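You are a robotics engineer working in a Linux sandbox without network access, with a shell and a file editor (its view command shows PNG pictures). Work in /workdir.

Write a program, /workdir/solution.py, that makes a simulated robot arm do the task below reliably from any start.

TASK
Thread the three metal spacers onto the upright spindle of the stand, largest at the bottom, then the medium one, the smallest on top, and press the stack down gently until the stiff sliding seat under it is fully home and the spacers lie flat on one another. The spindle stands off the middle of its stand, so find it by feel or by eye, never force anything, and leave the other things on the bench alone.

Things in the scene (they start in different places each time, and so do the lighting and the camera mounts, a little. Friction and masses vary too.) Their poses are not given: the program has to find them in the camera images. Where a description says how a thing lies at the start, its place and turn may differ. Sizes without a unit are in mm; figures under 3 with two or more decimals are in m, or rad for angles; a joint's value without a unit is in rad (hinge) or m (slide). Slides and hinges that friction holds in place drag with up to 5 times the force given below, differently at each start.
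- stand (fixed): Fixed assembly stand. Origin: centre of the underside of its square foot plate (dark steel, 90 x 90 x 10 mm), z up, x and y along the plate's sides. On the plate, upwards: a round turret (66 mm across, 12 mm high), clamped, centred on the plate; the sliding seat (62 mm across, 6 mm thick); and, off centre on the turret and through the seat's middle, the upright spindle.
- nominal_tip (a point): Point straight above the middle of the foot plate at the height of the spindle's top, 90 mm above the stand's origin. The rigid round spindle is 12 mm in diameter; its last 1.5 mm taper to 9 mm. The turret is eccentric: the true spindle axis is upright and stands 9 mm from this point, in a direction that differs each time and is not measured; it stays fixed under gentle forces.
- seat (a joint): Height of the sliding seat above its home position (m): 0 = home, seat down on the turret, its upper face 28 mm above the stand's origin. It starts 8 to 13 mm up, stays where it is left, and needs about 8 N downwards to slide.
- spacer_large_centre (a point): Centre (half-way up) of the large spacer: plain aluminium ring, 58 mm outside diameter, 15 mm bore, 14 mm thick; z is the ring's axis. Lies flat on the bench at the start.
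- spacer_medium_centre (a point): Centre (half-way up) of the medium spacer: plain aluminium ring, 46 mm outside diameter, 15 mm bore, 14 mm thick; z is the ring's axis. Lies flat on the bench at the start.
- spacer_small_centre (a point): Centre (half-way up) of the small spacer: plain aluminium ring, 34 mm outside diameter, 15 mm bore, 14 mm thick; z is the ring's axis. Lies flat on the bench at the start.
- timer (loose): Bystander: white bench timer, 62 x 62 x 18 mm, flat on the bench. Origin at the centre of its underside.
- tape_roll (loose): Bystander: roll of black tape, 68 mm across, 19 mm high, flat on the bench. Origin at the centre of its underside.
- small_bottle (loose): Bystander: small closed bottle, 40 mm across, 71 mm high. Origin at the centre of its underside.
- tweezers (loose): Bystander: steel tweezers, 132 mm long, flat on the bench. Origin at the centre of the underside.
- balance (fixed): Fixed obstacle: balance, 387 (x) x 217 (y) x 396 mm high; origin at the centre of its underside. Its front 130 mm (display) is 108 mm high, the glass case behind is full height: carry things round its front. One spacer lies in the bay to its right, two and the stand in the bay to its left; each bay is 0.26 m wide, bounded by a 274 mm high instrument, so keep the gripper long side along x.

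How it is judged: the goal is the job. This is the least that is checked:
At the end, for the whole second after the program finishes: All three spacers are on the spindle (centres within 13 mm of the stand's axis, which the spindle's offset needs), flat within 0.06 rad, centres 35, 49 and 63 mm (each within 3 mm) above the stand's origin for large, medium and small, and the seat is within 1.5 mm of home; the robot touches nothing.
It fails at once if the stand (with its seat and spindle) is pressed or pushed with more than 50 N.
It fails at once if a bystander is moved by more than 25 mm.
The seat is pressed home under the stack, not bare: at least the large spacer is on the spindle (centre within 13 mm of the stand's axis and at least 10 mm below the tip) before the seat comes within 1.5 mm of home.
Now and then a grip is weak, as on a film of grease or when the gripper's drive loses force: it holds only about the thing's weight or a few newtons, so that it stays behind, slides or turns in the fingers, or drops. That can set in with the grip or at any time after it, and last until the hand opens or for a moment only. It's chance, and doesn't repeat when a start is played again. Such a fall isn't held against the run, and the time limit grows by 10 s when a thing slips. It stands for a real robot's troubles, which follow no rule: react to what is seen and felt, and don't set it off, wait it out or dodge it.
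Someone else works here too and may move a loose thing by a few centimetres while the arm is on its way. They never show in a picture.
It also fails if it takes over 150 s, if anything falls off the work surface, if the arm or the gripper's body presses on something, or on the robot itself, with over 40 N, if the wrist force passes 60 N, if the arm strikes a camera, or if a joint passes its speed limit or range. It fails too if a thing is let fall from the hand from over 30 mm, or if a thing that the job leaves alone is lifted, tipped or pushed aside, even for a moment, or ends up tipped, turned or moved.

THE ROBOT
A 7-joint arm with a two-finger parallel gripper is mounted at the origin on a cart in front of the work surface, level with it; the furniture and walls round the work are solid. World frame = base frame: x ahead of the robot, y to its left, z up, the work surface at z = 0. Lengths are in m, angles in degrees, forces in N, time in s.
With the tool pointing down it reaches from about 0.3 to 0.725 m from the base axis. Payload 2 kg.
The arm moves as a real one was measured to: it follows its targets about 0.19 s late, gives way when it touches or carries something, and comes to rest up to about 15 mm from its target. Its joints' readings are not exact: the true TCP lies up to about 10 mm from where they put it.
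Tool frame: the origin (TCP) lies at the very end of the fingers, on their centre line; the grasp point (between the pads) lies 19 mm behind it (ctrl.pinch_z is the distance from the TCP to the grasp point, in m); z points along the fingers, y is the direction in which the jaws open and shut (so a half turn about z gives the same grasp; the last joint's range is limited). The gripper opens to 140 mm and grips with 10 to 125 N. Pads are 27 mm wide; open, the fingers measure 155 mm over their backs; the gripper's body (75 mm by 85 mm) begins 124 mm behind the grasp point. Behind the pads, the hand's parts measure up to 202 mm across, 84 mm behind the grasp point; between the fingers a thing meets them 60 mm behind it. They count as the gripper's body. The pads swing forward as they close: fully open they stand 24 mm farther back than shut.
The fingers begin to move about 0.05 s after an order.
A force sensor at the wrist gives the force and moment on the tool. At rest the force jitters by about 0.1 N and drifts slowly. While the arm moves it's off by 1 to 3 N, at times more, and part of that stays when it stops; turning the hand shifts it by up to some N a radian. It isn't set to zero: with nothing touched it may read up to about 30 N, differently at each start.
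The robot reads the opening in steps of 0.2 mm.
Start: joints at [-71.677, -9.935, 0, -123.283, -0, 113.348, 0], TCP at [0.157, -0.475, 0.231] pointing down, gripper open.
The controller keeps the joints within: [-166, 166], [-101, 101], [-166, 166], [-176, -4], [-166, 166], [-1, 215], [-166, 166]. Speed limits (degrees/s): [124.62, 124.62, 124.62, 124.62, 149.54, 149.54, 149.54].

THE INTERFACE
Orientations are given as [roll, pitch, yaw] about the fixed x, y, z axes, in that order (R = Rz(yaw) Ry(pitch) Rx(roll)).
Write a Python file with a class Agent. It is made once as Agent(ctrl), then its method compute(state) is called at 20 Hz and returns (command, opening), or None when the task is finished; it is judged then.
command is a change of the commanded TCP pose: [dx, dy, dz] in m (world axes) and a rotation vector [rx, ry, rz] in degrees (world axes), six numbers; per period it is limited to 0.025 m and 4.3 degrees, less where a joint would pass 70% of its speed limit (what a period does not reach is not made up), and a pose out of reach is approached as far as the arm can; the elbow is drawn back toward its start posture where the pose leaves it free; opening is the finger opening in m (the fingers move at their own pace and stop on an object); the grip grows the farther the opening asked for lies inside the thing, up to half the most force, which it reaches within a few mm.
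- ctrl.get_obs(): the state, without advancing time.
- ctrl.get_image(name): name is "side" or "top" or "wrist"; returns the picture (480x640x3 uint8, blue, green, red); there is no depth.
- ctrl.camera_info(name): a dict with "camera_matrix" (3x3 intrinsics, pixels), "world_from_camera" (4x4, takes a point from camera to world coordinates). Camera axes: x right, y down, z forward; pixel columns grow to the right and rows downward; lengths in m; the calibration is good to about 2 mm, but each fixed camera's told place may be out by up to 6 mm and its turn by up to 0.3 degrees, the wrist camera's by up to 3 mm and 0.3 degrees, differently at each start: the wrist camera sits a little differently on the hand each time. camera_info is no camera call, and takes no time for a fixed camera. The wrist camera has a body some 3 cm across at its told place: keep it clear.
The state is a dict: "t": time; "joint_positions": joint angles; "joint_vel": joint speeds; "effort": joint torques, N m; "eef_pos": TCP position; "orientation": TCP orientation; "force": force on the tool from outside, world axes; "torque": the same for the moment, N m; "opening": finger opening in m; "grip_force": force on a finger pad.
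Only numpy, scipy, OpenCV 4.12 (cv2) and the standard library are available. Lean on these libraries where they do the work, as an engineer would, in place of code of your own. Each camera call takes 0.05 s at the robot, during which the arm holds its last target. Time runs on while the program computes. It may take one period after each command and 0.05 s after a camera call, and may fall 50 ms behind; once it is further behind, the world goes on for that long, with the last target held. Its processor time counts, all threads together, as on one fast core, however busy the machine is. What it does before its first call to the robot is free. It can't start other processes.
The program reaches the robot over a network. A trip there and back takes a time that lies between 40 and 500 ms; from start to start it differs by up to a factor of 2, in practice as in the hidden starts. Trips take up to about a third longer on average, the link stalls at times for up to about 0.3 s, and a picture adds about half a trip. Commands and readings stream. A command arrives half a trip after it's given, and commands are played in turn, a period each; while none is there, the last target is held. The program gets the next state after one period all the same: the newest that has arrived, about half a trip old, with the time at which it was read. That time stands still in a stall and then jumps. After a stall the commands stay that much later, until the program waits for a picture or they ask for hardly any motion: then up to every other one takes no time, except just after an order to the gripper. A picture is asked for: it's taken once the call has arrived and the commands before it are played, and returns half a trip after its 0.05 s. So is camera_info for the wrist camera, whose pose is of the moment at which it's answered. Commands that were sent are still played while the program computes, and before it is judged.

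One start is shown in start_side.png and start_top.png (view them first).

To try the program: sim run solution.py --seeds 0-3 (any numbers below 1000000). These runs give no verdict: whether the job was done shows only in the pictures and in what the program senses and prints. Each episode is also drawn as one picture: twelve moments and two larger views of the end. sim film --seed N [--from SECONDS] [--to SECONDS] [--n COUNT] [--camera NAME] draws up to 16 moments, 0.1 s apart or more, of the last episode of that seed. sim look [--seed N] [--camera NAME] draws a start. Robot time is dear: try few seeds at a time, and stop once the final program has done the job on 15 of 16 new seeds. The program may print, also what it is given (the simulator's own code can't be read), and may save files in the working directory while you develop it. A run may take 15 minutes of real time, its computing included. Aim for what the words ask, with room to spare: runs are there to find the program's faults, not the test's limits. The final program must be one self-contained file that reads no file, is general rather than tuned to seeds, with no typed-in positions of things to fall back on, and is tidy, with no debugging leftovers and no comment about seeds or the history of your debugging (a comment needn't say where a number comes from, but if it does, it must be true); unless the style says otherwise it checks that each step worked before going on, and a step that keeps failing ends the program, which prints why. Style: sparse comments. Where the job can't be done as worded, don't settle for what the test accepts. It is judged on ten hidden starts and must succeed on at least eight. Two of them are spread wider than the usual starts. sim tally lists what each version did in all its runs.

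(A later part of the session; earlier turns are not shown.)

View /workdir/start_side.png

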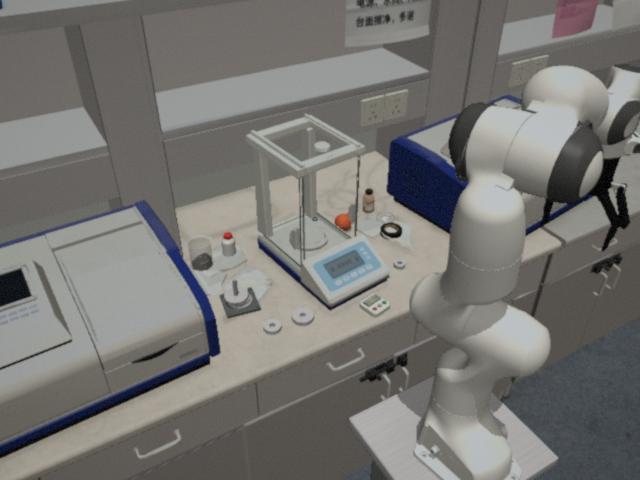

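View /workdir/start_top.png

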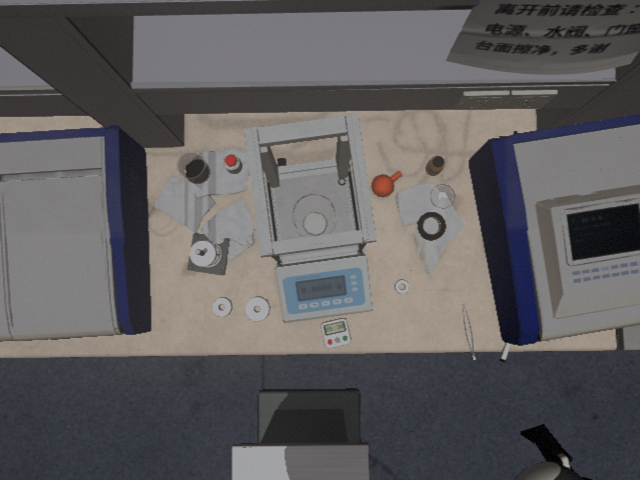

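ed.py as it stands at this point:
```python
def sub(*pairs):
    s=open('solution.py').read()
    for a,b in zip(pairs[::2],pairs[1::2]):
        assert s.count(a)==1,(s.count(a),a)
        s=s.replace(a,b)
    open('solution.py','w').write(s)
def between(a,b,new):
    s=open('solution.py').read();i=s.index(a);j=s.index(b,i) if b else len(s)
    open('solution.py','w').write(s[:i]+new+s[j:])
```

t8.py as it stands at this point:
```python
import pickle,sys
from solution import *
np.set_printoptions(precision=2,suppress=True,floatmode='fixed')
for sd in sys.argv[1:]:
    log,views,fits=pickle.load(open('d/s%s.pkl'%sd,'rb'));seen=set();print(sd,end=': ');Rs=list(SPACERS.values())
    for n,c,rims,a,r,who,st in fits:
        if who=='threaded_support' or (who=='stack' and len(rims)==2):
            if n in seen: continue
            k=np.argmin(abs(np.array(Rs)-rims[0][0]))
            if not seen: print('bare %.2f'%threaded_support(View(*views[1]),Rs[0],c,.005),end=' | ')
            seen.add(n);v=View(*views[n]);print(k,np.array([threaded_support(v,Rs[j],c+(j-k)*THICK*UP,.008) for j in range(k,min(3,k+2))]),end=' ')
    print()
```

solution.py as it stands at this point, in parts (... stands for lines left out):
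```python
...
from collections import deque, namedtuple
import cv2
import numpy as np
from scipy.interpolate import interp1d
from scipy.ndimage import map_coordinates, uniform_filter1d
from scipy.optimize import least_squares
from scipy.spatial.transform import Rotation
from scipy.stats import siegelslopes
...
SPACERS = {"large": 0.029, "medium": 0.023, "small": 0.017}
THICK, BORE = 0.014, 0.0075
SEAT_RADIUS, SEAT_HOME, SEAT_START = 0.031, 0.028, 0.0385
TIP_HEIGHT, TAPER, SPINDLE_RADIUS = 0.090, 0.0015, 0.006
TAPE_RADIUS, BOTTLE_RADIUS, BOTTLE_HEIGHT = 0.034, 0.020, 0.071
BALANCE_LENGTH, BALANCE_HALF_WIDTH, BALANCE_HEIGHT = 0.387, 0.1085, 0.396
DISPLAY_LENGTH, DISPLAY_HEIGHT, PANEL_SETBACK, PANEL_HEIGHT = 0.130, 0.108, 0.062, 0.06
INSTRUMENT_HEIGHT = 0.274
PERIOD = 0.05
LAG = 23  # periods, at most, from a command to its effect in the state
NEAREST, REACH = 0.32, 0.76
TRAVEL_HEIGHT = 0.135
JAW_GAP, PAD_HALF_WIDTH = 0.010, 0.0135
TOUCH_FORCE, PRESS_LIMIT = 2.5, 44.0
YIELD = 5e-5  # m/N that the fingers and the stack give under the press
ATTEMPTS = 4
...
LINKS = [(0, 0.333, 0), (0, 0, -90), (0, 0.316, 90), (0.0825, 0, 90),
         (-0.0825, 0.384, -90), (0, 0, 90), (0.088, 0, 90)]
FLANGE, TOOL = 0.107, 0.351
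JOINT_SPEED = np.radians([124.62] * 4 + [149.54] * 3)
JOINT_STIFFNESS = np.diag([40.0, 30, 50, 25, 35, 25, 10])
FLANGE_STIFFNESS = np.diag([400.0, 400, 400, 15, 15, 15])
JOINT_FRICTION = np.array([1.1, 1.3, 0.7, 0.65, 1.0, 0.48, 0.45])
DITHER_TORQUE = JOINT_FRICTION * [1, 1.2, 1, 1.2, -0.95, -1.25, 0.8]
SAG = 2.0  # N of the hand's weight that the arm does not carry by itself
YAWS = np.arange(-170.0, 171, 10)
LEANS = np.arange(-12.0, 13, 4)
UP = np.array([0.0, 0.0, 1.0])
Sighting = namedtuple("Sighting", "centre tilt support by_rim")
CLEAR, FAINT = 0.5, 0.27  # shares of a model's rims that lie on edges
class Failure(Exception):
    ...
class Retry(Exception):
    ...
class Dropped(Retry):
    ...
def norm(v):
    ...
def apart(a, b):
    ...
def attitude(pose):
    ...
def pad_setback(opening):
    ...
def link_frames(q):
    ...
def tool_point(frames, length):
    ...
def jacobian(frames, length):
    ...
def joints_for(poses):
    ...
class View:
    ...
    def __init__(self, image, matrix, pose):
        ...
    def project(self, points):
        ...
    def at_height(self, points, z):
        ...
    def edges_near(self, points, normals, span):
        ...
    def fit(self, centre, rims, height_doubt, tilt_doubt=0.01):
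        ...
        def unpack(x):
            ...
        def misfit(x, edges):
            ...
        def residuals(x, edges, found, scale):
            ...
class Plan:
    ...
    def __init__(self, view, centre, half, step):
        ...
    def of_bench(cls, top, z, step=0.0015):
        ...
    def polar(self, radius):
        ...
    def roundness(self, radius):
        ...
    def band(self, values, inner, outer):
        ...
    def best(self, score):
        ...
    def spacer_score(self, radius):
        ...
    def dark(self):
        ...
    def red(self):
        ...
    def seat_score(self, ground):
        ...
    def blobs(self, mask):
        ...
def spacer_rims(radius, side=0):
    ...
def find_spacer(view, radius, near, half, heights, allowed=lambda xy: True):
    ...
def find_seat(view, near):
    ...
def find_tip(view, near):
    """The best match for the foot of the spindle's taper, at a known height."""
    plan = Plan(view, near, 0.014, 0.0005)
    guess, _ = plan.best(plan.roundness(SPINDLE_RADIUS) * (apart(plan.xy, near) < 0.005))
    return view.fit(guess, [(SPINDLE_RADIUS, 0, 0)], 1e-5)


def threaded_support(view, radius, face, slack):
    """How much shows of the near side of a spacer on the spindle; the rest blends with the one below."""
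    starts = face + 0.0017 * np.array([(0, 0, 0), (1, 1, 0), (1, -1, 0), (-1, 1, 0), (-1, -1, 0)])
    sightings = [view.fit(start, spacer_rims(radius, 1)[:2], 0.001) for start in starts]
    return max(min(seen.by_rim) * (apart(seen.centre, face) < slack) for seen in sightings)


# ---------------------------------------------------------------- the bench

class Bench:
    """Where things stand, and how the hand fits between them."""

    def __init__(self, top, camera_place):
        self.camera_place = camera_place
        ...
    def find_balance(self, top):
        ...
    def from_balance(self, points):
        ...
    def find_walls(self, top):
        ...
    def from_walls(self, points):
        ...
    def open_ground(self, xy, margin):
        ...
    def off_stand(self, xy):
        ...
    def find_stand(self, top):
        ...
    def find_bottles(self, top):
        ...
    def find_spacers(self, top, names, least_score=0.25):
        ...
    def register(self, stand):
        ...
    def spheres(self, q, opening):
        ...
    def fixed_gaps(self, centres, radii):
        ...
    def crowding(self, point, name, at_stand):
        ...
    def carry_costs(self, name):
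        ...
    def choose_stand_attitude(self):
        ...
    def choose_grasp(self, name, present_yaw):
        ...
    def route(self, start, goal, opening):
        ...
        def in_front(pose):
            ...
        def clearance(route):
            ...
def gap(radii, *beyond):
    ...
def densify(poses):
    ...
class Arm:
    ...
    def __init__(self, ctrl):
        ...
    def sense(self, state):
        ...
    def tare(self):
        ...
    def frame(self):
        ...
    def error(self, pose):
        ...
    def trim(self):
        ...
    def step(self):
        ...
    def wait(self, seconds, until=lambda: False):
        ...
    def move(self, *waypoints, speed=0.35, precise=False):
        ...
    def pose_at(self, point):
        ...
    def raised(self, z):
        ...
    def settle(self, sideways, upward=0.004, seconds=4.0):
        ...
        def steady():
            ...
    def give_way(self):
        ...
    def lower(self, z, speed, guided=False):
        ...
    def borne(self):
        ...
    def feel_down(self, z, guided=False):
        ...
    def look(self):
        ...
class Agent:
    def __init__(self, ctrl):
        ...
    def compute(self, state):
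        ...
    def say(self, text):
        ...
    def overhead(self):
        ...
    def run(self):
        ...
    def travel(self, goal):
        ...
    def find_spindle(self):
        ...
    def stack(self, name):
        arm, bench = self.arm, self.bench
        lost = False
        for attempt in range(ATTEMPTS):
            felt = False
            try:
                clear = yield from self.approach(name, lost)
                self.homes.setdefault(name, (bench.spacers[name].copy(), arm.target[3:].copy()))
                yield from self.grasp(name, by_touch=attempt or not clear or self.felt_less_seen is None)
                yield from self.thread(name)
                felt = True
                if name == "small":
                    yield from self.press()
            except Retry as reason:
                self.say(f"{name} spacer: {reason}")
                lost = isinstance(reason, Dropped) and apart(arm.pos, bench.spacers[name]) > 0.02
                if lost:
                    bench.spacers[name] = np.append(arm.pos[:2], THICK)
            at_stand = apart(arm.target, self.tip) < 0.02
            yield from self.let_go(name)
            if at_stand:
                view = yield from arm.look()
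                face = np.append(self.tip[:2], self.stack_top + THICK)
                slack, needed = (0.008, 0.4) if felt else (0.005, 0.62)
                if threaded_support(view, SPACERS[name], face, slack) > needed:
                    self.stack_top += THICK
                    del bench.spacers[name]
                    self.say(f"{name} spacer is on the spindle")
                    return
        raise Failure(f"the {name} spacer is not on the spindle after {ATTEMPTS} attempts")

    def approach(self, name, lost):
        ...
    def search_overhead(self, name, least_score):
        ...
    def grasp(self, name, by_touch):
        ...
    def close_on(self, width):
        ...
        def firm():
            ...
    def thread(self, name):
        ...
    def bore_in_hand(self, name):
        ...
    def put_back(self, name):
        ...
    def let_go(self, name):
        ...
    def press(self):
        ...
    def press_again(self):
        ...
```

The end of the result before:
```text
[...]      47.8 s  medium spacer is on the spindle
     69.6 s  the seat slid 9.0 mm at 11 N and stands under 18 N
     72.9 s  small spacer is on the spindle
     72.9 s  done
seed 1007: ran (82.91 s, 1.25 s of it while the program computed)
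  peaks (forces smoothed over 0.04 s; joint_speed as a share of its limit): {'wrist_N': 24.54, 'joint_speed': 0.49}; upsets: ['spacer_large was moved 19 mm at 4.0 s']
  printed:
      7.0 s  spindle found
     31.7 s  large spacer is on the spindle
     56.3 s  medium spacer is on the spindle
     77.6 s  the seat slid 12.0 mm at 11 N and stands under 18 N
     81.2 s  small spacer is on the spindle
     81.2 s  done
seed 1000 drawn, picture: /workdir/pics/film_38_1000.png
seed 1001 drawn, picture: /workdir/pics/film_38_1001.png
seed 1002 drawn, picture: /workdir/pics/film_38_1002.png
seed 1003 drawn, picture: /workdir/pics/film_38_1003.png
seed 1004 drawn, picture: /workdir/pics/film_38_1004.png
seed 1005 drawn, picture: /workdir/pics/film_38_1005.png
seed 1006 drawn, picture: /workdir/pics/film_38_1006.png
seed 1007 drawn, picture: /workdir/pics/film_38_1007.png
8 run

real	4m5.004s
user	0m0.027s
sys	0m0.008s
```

```bash
cd /workdir; cat > ends.py <<'E'
import cv2,glob,sys,numpy as np
o=[]
for f in sorted(glob.glob(sys.argv[1])):
    a=cv2.resize(cv2.imread(f)[800:1000,190:390],None,fx=2.2,fy=2.2,interpolation=cv2.INTER_CUBIC);cv2.putText(a,f[-8:-4],(5,20),0,.7,(0,255,255),2);o.append(a)
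cv2.imwrite('m0.png',np.vstack([np.hstack(o[i:i+4]) for i in range(0,len(o),4)]))
E
python3 ends.py 'pics/film_38_*'; python3 - <<'E'
import pickle
from solution import *
np.set_printoptions(precision=2,suppress=True);o=[]
for sd in(121,118,5):
  views,fits=pickle.load(open('d/s%d.pkl'%sd,'rb'))[1:]
  F=[f for f in fits if f[5]=='threaded_support'];n=F[0][0];c=np.mean([f[1] for f in F if f[0]==n],0);n=1 if sd==5 else n;v=View(*views[n])
  for d in[(0,0,0),(1,1,0),(1,-1,0),(-1,1,0),(-1,-1,0)]:
    s=v.fit(c+.0017*np.array(d),spacer_rims(.029,1)[:2],.001);print(sd,(s.centre-c)*1e3,np.array(s.by_rim))
  u=v.project(c).astype(int);o.append(cv2.resize(views[n][0][u[1]-80:u[1]+80,u[0]-80:u[0]+80],None,fx=3.5,fy=3.5,interpolation=cv2.INTER_CUBIC))
cv2.imwrite('m1.png',np.hstack(o))
E
```

View /workdir/m0.png

View /workdir/m1.png

```text
121 [0.44 0.64 0.34] [0.33 0.46]
121 [ 2.21  2.34 -0.04] [0.67 0.17]
121 [ 1.47 -0.75  0.07] [0.89 0.43]
121 [-0.3   2.42 -0.09] [0.47 0.39]
121 [-0.68  0.17  0.22] [0.42 0.61]
118 [ 1.48  0.09 -0.1 ] [0.93 0.68]
118 [1.69 0.18 0.07] [1.   0.56]
118 [ 0.85 -2.29  0.51] [0.05 0.88]
118 [-0.16  1.61  0.3 ] [0.4  0.72]
118 [ 1.29  0.07 -0.12] [0.95 0.73]
5 [-1.16 -2.52  0.25] [0.05 0.78]
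5 [1.95 1.47 0.02] [0.24 0.17]
5 [ 0.33 -3.96  0.12] [0.55 0.57]
5 [-1.18 -2.44  0.18] [0.05 0.85]
5 [-1.59 -4.48  0.15] [0.9  0.42]
```

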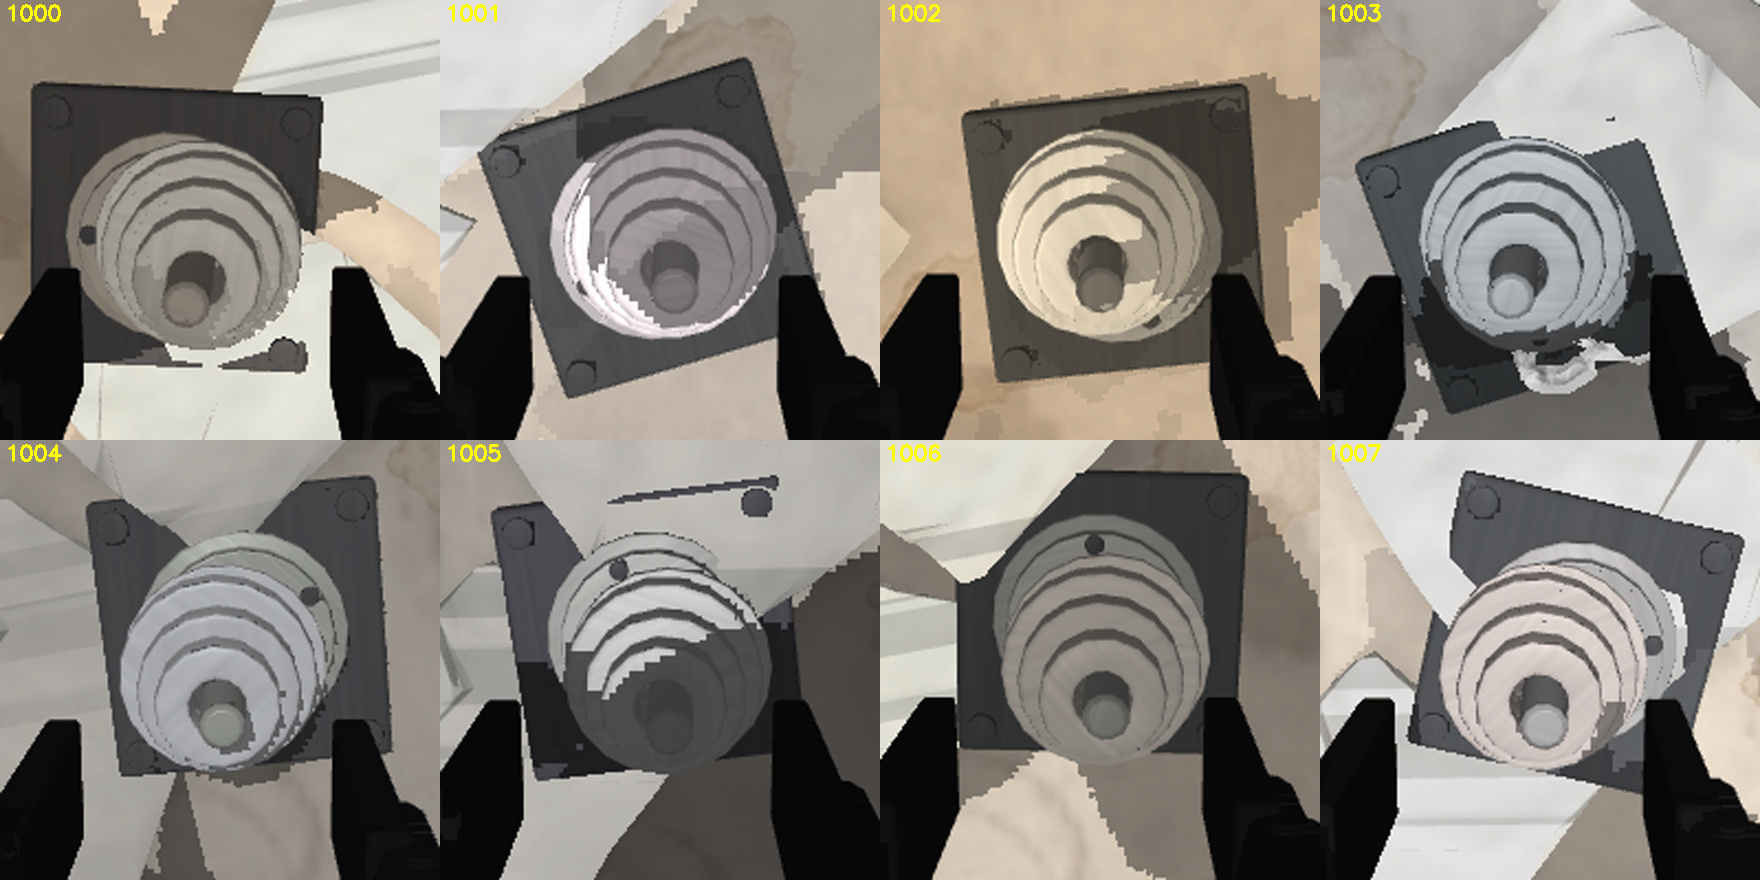

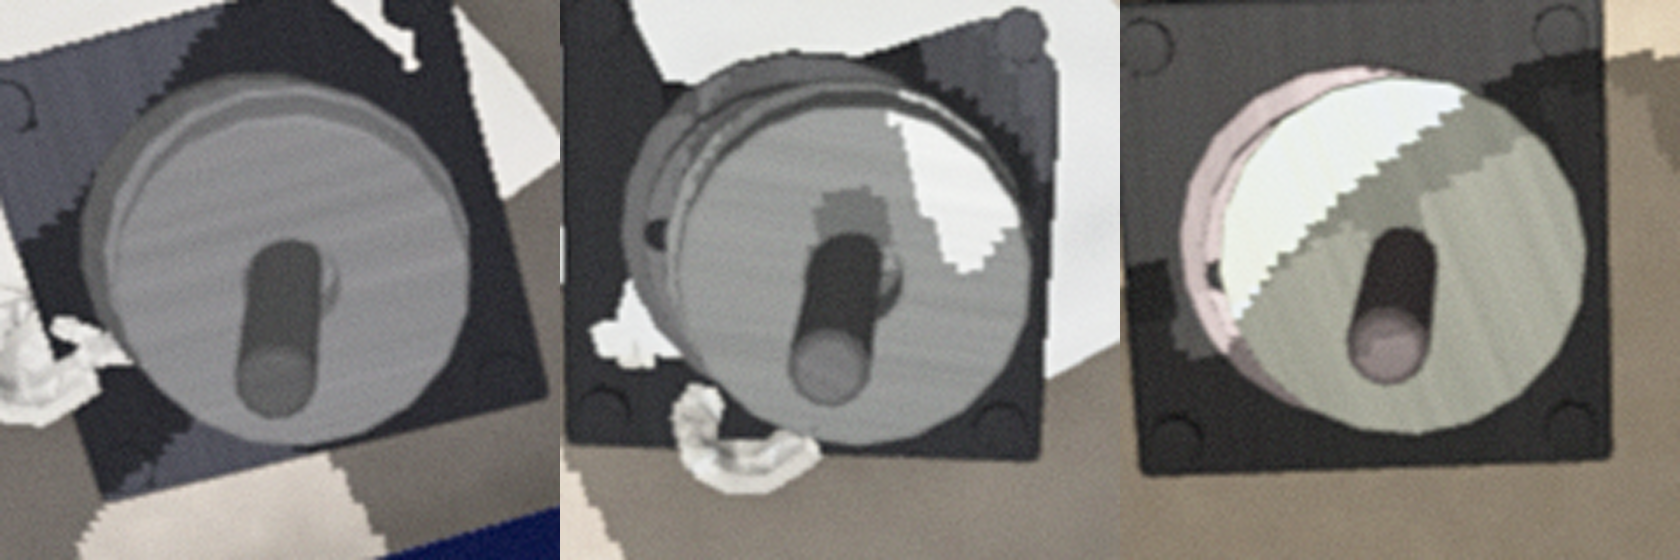

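```bash
cd /workdir; python3 - <<'E'
from ed import *
between("def threaded_support","# ---------------------------------------------------------------- the bench",'''def is_threaded(view, radius, face, felt):
    """Whether the near side of a spacer shows on the spindle; the rest blends with the one below.

    Less proof is needed if the spacer was felt to land on the stack.
    """
    slack, needed = (0.008, [0.5, 0.15]) if felt else (0.0045, [0.7, 0.5])
    starts = face + 0.0017 * np.array([(0, 0, 0), (1, 1, 0), (1, -1, 0), (-1, 1, 0), (-1, -1, 0)])
    sightings = (view.fit(start, spacer_rims(radius, 1)[:2], 0.001) for start in starts)
    return any(apart(seen.centre, face) < slack and np.greater(seen.by_rim, needed).all() for seen in sightings)


''')
sub("""                slack, needed = (0.008, 0.4) if felt else (0.005, 0.62)
                if threaded_support(view, SPACERS[name], face, slack) > needed:""","                if is_threaded(view, SPACERS[name], face, felt):")
s=open('t8.py').read()
s=s.replace("threaded_support(View(*views[1]),Rs[0],c,.005)","is_threaded(View(*views[1]),Rs[0],c,False)").replace("threaded_support(v,Rs[j],c+(j-k)*THICK*UP,.008)","int(is_threaded(v,Rs[j],c+(j-k)*THICK*UP,True))+is_threaded(v,Rs[j],c+(j-k)*THICK*UP,False)")
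open('t8.py','w').write(s)
E
python3 t8.py 3 4 5 6 7 8 9 117 118 121 124 && sim run solution.py --seeds 2000-2015 > final.txt; grep -v 'spindle found\|is on the spindle\|drawn' final.txt; grep drawn final.txt | tail -1
```

```text
3: bare 0.00 | 0 [2 0] 1 [2 0] 2 [2] 
4: bare 0.00 | 0 [2 0] 1 [2 0] 2 [2] 
5: bare 0.00 | 0 [2 0] 1 [2 0] 2 [2] 
6: bare 0.00 | 0 [2 0] 1 [2 1] 2 [2] 
7: bare 0.00 | 0 [2 0] 1 [0 0] 1 [2 0] 2 [2] 
8: bare 0.00 | 0 [0 0] 
9: bare 0.00 | 0 [1 0] 1 [2 1] 2 [2] 
117: bare 0.00 | 0 [2 0] 1 [2 0] 2 [2] 
118: bare 0.00 | 0 [2 0] 1 [2 0] 2 [2] 
121: bare 0.00 | 0 [1 0] 1 [2 0] 2 [2] 
124: bare 0.00 | 0 [2 1] 1 [2 0] 2 [2] 
seed 2000: ran (83.19 s, 1.18 s of it while the program computed)
  peaks (forces smoothed over 0.04 s; joint_speed as a share of its limit): {'wrist_N': 23.76, 'joint_speed': 0.5}; upsets: ['spacer_large was moved 18 mm at 2.5 s']
  printed:
     78.2 s  the seat slid 9.4 mm at 12 N and stands under 19 N
     81.7 s  done
seed 2001: ran (77.63 s, 0.62 s of it while the program computed)
  peaks (forces smoothed over 0.04 s; joint_speed as a share of its limit): {'wrist_N': 22.91, 'joint_speed': 0.56}
  printed:
     72.7 s  the seat slid 9.7 mm at 10 N and stands under 18 N
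     76.1 s  done
seed 2002: ran (79.37 s, 0.89 s of it while the program computed)
  peaks (forces smoothed over 0.04 s; joint_speed as a share of its limit): {'wrist_N': 26.07, 'joint_speed': 0.49}
  printed:
     73.9 s  the seat slid 9.7 mm at 11 N and stands under 18 N
     77.7 s  done
seed 2003: ran (86.8 s, 1.16 s of it while the program computed)
  peaks (forces smoothed over 0.04 s; joint_speed as a share of its limit): {'wrist_N': 24.58, 'joint_speed': 0.6}
  printed:
     81.6 s  the seat slid 8.6 mm at 11 N and stands under 18 N
     85.2 s  done
seed 2004: ran (86.73 s, 0.98 s of it while the program computed)
  peaks (forces smoothed over 0.04 s; joint_speed as a share of its limit): {'wrist_N': 25.25, 'joint_speed': 0.52}; upsets: ['spacer_large was moved 35 mm at 4.5 s']
  printed:
     81.5 s  the seat slid 8.3 mm at 12 N and stands under 19 N
     85.2 s  done
seed 2005: ran (79.63 s, 0.79 s of it while the program computed)
  peaks (forces smoothed over 0.04 s; joint_speed as a share of its limit): {'wrist_N': 23.82, 'joint_speed': 0.59}; upsets: ['spacer_large was moved 27 mm at 4.7 s']
  printed:
     74.2 s  the seat slid 11.1 mm at 11 N and stands under 18 N
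     78.1 s  done
seed 2006: ran (83.93 s, 1.12 s of it while the program computed)
  peaks (forces smoothed over 0.04 s; joint_speed as a share of its limit): {'wrist_N': 23.93, 'joint_speed': 0.52}; upsets: ['spacer_large was moved 24 mm at 4.1 s']
  printed:
     78.6 s  the seat slid 12.8 mm at 11 N and stands under 18 N
     82.4 s  done
seed 2007: ran (81.33 s, 1.26 s of it while the program computed)
  peaks (forces smoothed over 0.04 s; joint_speed as a share of its limit): {'wrist_N': 24.35, 'joint_speed': 0.49}; upsets: ['spacer_large was moved 34 mm at 3.3 s']
  printed:
     76.1 s  the seat slid 10.9 mm at 11 N and stands under 18 N
     79.7 s  done
seed 2008: ran (78.61 s, 0.97 s of it while the program computed)
  peaks (forces smoothed over 0.04 s; joint_speed as a share of its limit): {'wrist_N': 25.42, 'joint_speed': 0.55}
  printed:
     73.5 s  the seat slid 8.2 mm at 12 N and stands under 19 N
     77.1 s  done
seed 2009: ran (79.11 s, 1.04 s of it while the program computed)
  peaks (forces smoothed over 0.04 s; joint_speed as a share of its limit): {'wrist_N': 24.69, 'joint_speed': 0.53}; upsets: ['spacer_large was moved 31 mm at 3.8 s']
  printed:
     74.2 s  the seat slid 9.1 mm at 13 N and stands under 20 N
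     77.5 s  done
seed 2010: ran (98.13 s, 1.26 s of it while the program computed)
  peaks (forces smoothed over 0.04 s; joint_speed as a share of its limit): {'wrist_N': 24.22, 'joint_speed': 0.54}
  printed:
     46.9 s  medium spacer: it slipped out of the fingers
     92.9 s  the seat slid 10.4 mm at 11 N and stands under 18 N
     96.6 s  done
seed 2011: ran (82.02 s, 1.02 s of it while the program computed)
  peaks (forces smoothed over 0.04 s; joint_speed as a share of its limit): {'wrist_N': 24.63, 'joint_speed': 0.49}; upsets: ['spacer_large was moved 30 mm at 4.5 s']
  printed:
     76.6 s  the seat slid 9.9 mm at 11 N and stands under 18 N
     80.5 s  done
seed 2012: ran (79.52 s, 1.04 s of it while the program computed)
  peaks (forces smoothed over 0.04 s; joint_speed as a share of its limit): {'wrist_N': 23.56, 'joint_speed': 0.49}
  printed:
     74.3 s  the seat slid 11.8 mm at 11 N and stands under 18 N
     78.0 s  done
seed 2013: ran (82.08 s, 1.25 s of it while the program computed)
  peaks (forces smoothed over 0.04 s; joint_speed as a share of its limit): {'wrist_N': 18.42, 'joint_speed': 0.52}; upsets: ['spacer_large was moved 24 mm at 3.5 s']
  printed:
     38.3 s  medium spacer: it slipped out of the fingers
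     77.2 s  the seat slid 10.2 mm at 6 N and stands under 14 N
     80.6 s  done
seed 2014: ran (74.51 s, 1.06 s of it while the program computed)
  peaks (forces smoothed over 0.04 s; joint_speed as a share of its limit): {'wrist_N': 23.5, 'joint_speed': 0.49}; upsets: ['spacer_large was moved 28 mm at 3.9 s']
  printed:
     69.7 s  the seat slid 12.8 mm at 11 N and stands under 18 N
     73.0 s  done
seed 2015: ran (76.55 s, 1.2 s of it while the program computed)
  peaks (forces smoothed over 0.04 s; joint_speed as a share of its limit): {'wrist_N': 23.63, 'joint_speed': 0.49}; upsets: ['spacer_large was moved 31 mm at 4.0 s']
  printed:
     71.3 s  the seat slid 8.2 mm at 11 N and stands under 18 N
     75.0 s  done
16 run
seed 2015 drawn, picture: /workdir/pics/film_54_2015.png
```

```bash
cd /workdir; python3 ends.py 'pics/film_54_*'; f=$(sim film --seed 2013 --from 73 --to 80.5 --n 6 --camera wrist | grep -o '/workdir/[^ ]*png'); cp $f m1.png; f=$(sim film --seed 2010 --from 44.5 --to 50 --n 6 --camera wrist | grep -o '/workdir/[^ ]*png'); g=$(sim film --seed 2013 --from 36 --to 41.5 --n 6 --camera wrist | grep -o '/workdir/[^ ]*png'); python3 -c "
import cv2,numpy as np;cv2.imwrite('m2.png',np.vstack([cv2.imread('$f'),cv2.imread('$g')]))"; sim tally | tail -25; grep -n '#' solution.py; for w in $(grep -oE '\b[A-Z_]{3,}\b|def [a-z_]+' solution.py | sed 's/def //' | sort -u); do [ $(grep -cw $w solution.py) -lt 2 ] && echo -n "$w "; done
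```

View /workdir/m0.png

View /workdir/m1.png

View /workdir/m2.png

```text
version 1, probe.py: 12 runs, on seeds 0-11; peak wrist force 0 N, highest fall 0 mm, largest shift of a thing to be left alone 0 mm
version 2, probe.py: 2 runs, on seeds 1-2; peak wrist force 2 N, highest fall 0 mm, largest shift of a thing to be left alone 0 mm
version 3, probe.py: 1 runs, on seeds 2; peak wrist force 2 N, highest fall 0 mm, largest shift of a thing to be left alone 0 mm
version 4, dev.py: 1 runs, on seeds 2; peak wrist force 15 N, highest fall 0 mm, largest shift of a thing to be left alone 0 mm
version 5, dev.py: 2 runs, on seeds 2-3; peak wrist force 45 N, highest fall 0 mm, largest shift of a thing to be left alone 0 mm
version 6, dev.py: 4 runs, on seeds 3,118,121,124; peak wrist force 26 N, highest fall 1 mm, largest shift of a thing to be left alone 0 mm
version 7, dev.py: 4 runs, on seeds 4-5,117,124; peak wrist force 26 N, highest fall 0 mm, largest shift of a thing to be left alone 0 mm
version 8, dev.py: 1 runs, on seeds 6; peak wrist force 27 N, highest fall 6 mm, largest shift of a thing to be left alone 0 mm
version 9, dev.py: 1 runs, on seeds 7; peak wrist force 25 N, highest fall 38 mm, largest shift of a thing to be left alone 0 mm
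version 10, dev.py: 2 runs, on seeds 8-9; peak wrist force 32 N, highest fall 651 mm, largest shift of a thing to be left alone 0 mm
version 11, solution.py: 8 runs, on seeds 1000-1007; peak wrist force 26 N, highest fall 19 mm, largest shift of a thing to be left alone 0 mm
version 12, solution.py as it stands: 16 runs, on seeds 2000-2015; peak wrist force 26 N, highest fall 0 mm, largest shift of a thing to be left alone 0 mm
27:LAG = 23  # periods, at most, from a command to its effect in the state
32:YIELD = 5e-5  # m/N that the fingers and the stack give under the press
35:# Modified Denavit-Hartenberg rows: a, d, alpha.
44:SAG = 2.0  # N of the hand's weight that the arm does not carry by itself
51:CLEAR, FAINT = 0.5, 0.27  # shares of a model's rims that lie on edges
84:# ---------------------------------------------------------------- kinematics
123:# ---------------------------------------------------------------- vision
311:# ---------------------------------------------------------------- the bench
318:        self.shift = np.zeros(3)  # from the overhead camera's coordinates to the arm's
490:# ---------------------------------------------------------------- the arm
512:        self.ticks = 0  # periods since fine control began
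552:            # Make up for the friction of moving joints; a 5 Hz dither keeps the others from sticking.
560:        # The controller would drop what exceeds its limits, so hold that over to the next period.
632:# ---------------------------------------------------------------- the job
638:        self.felt_less_seen = None  # the bench's height by touch less that by the wrist camera
729:        covered = False  # seen from overhead but hidden from the wrist camera
BORDER_CONSTANT BORDER_REPLICATE CHAIN_APPROX_SIMPLE RETR_EXTERNAL WARP_INVERSE_MAP compute
```

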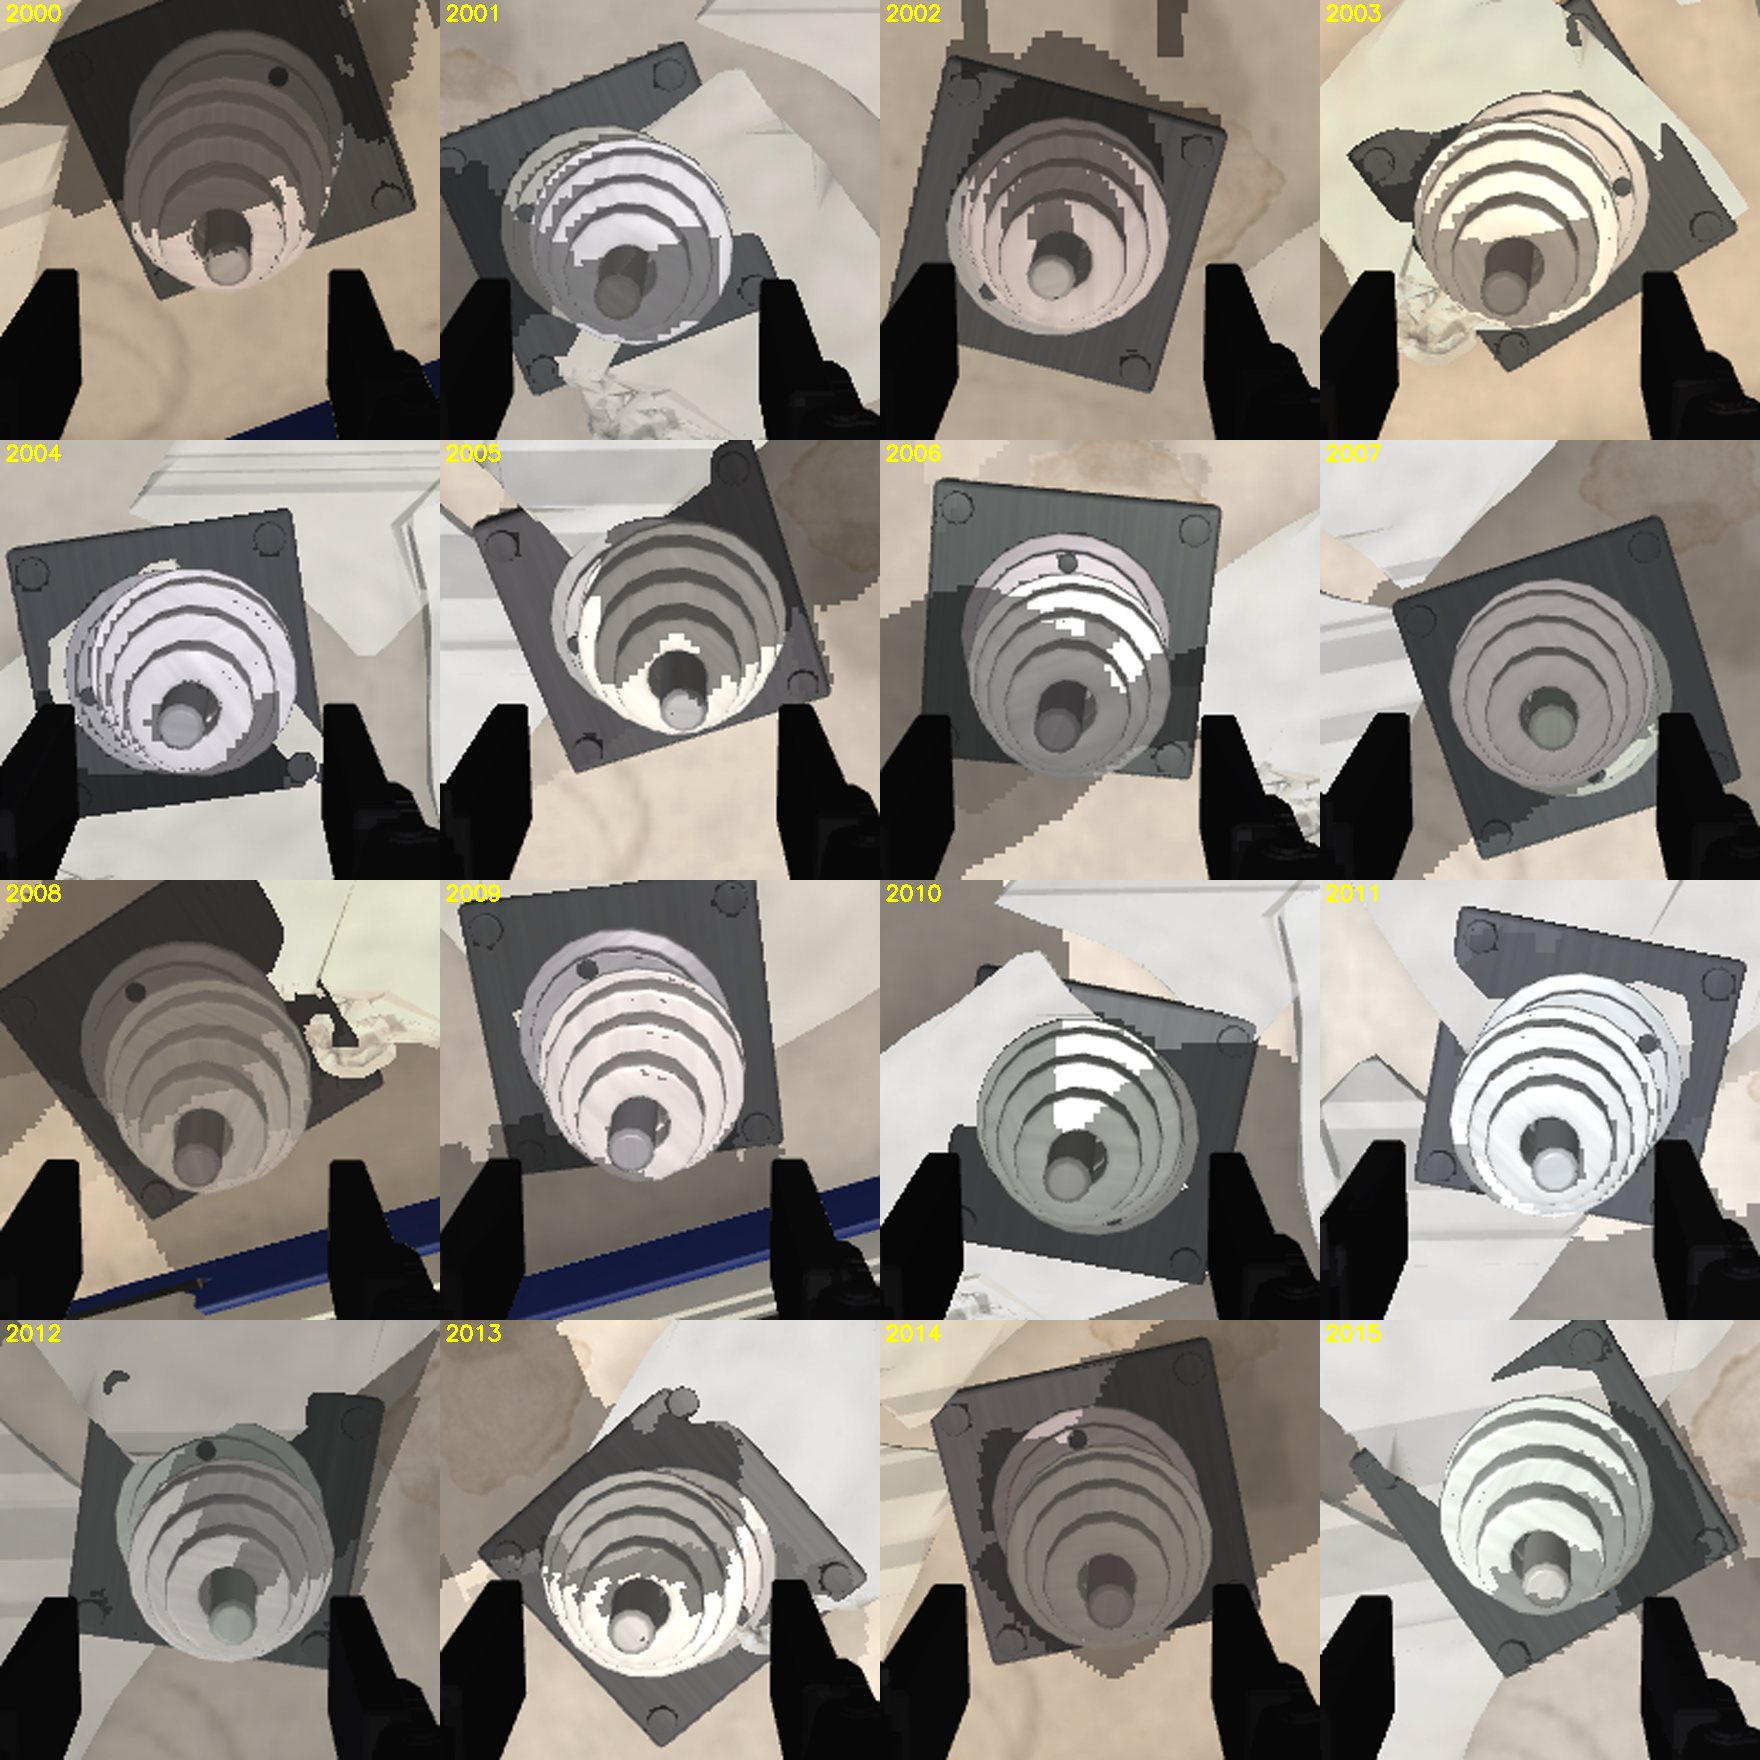

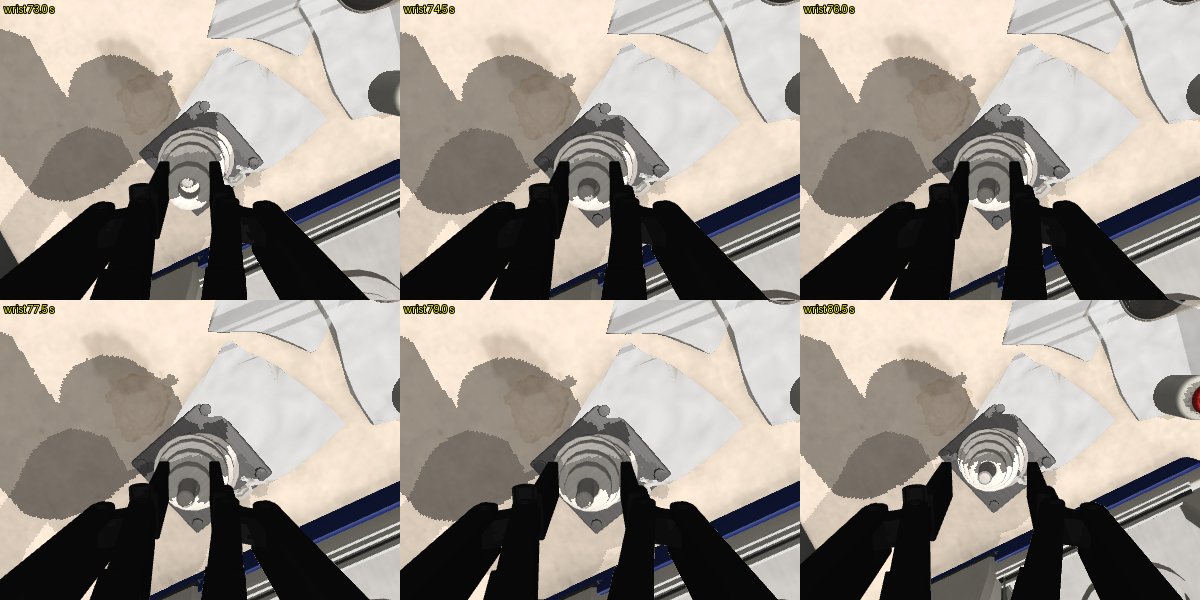

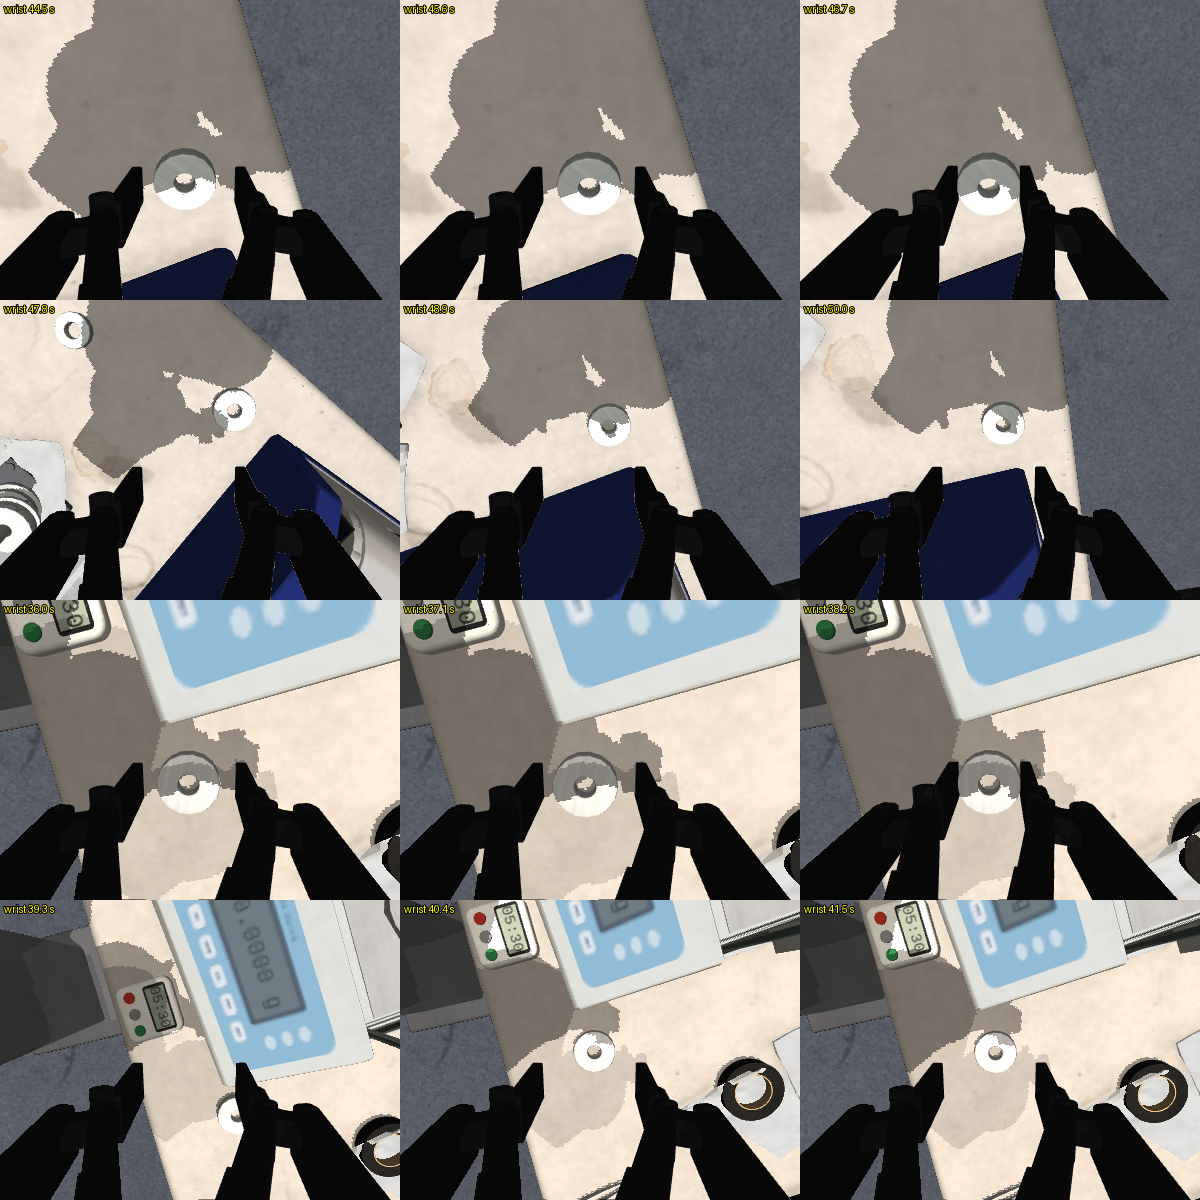

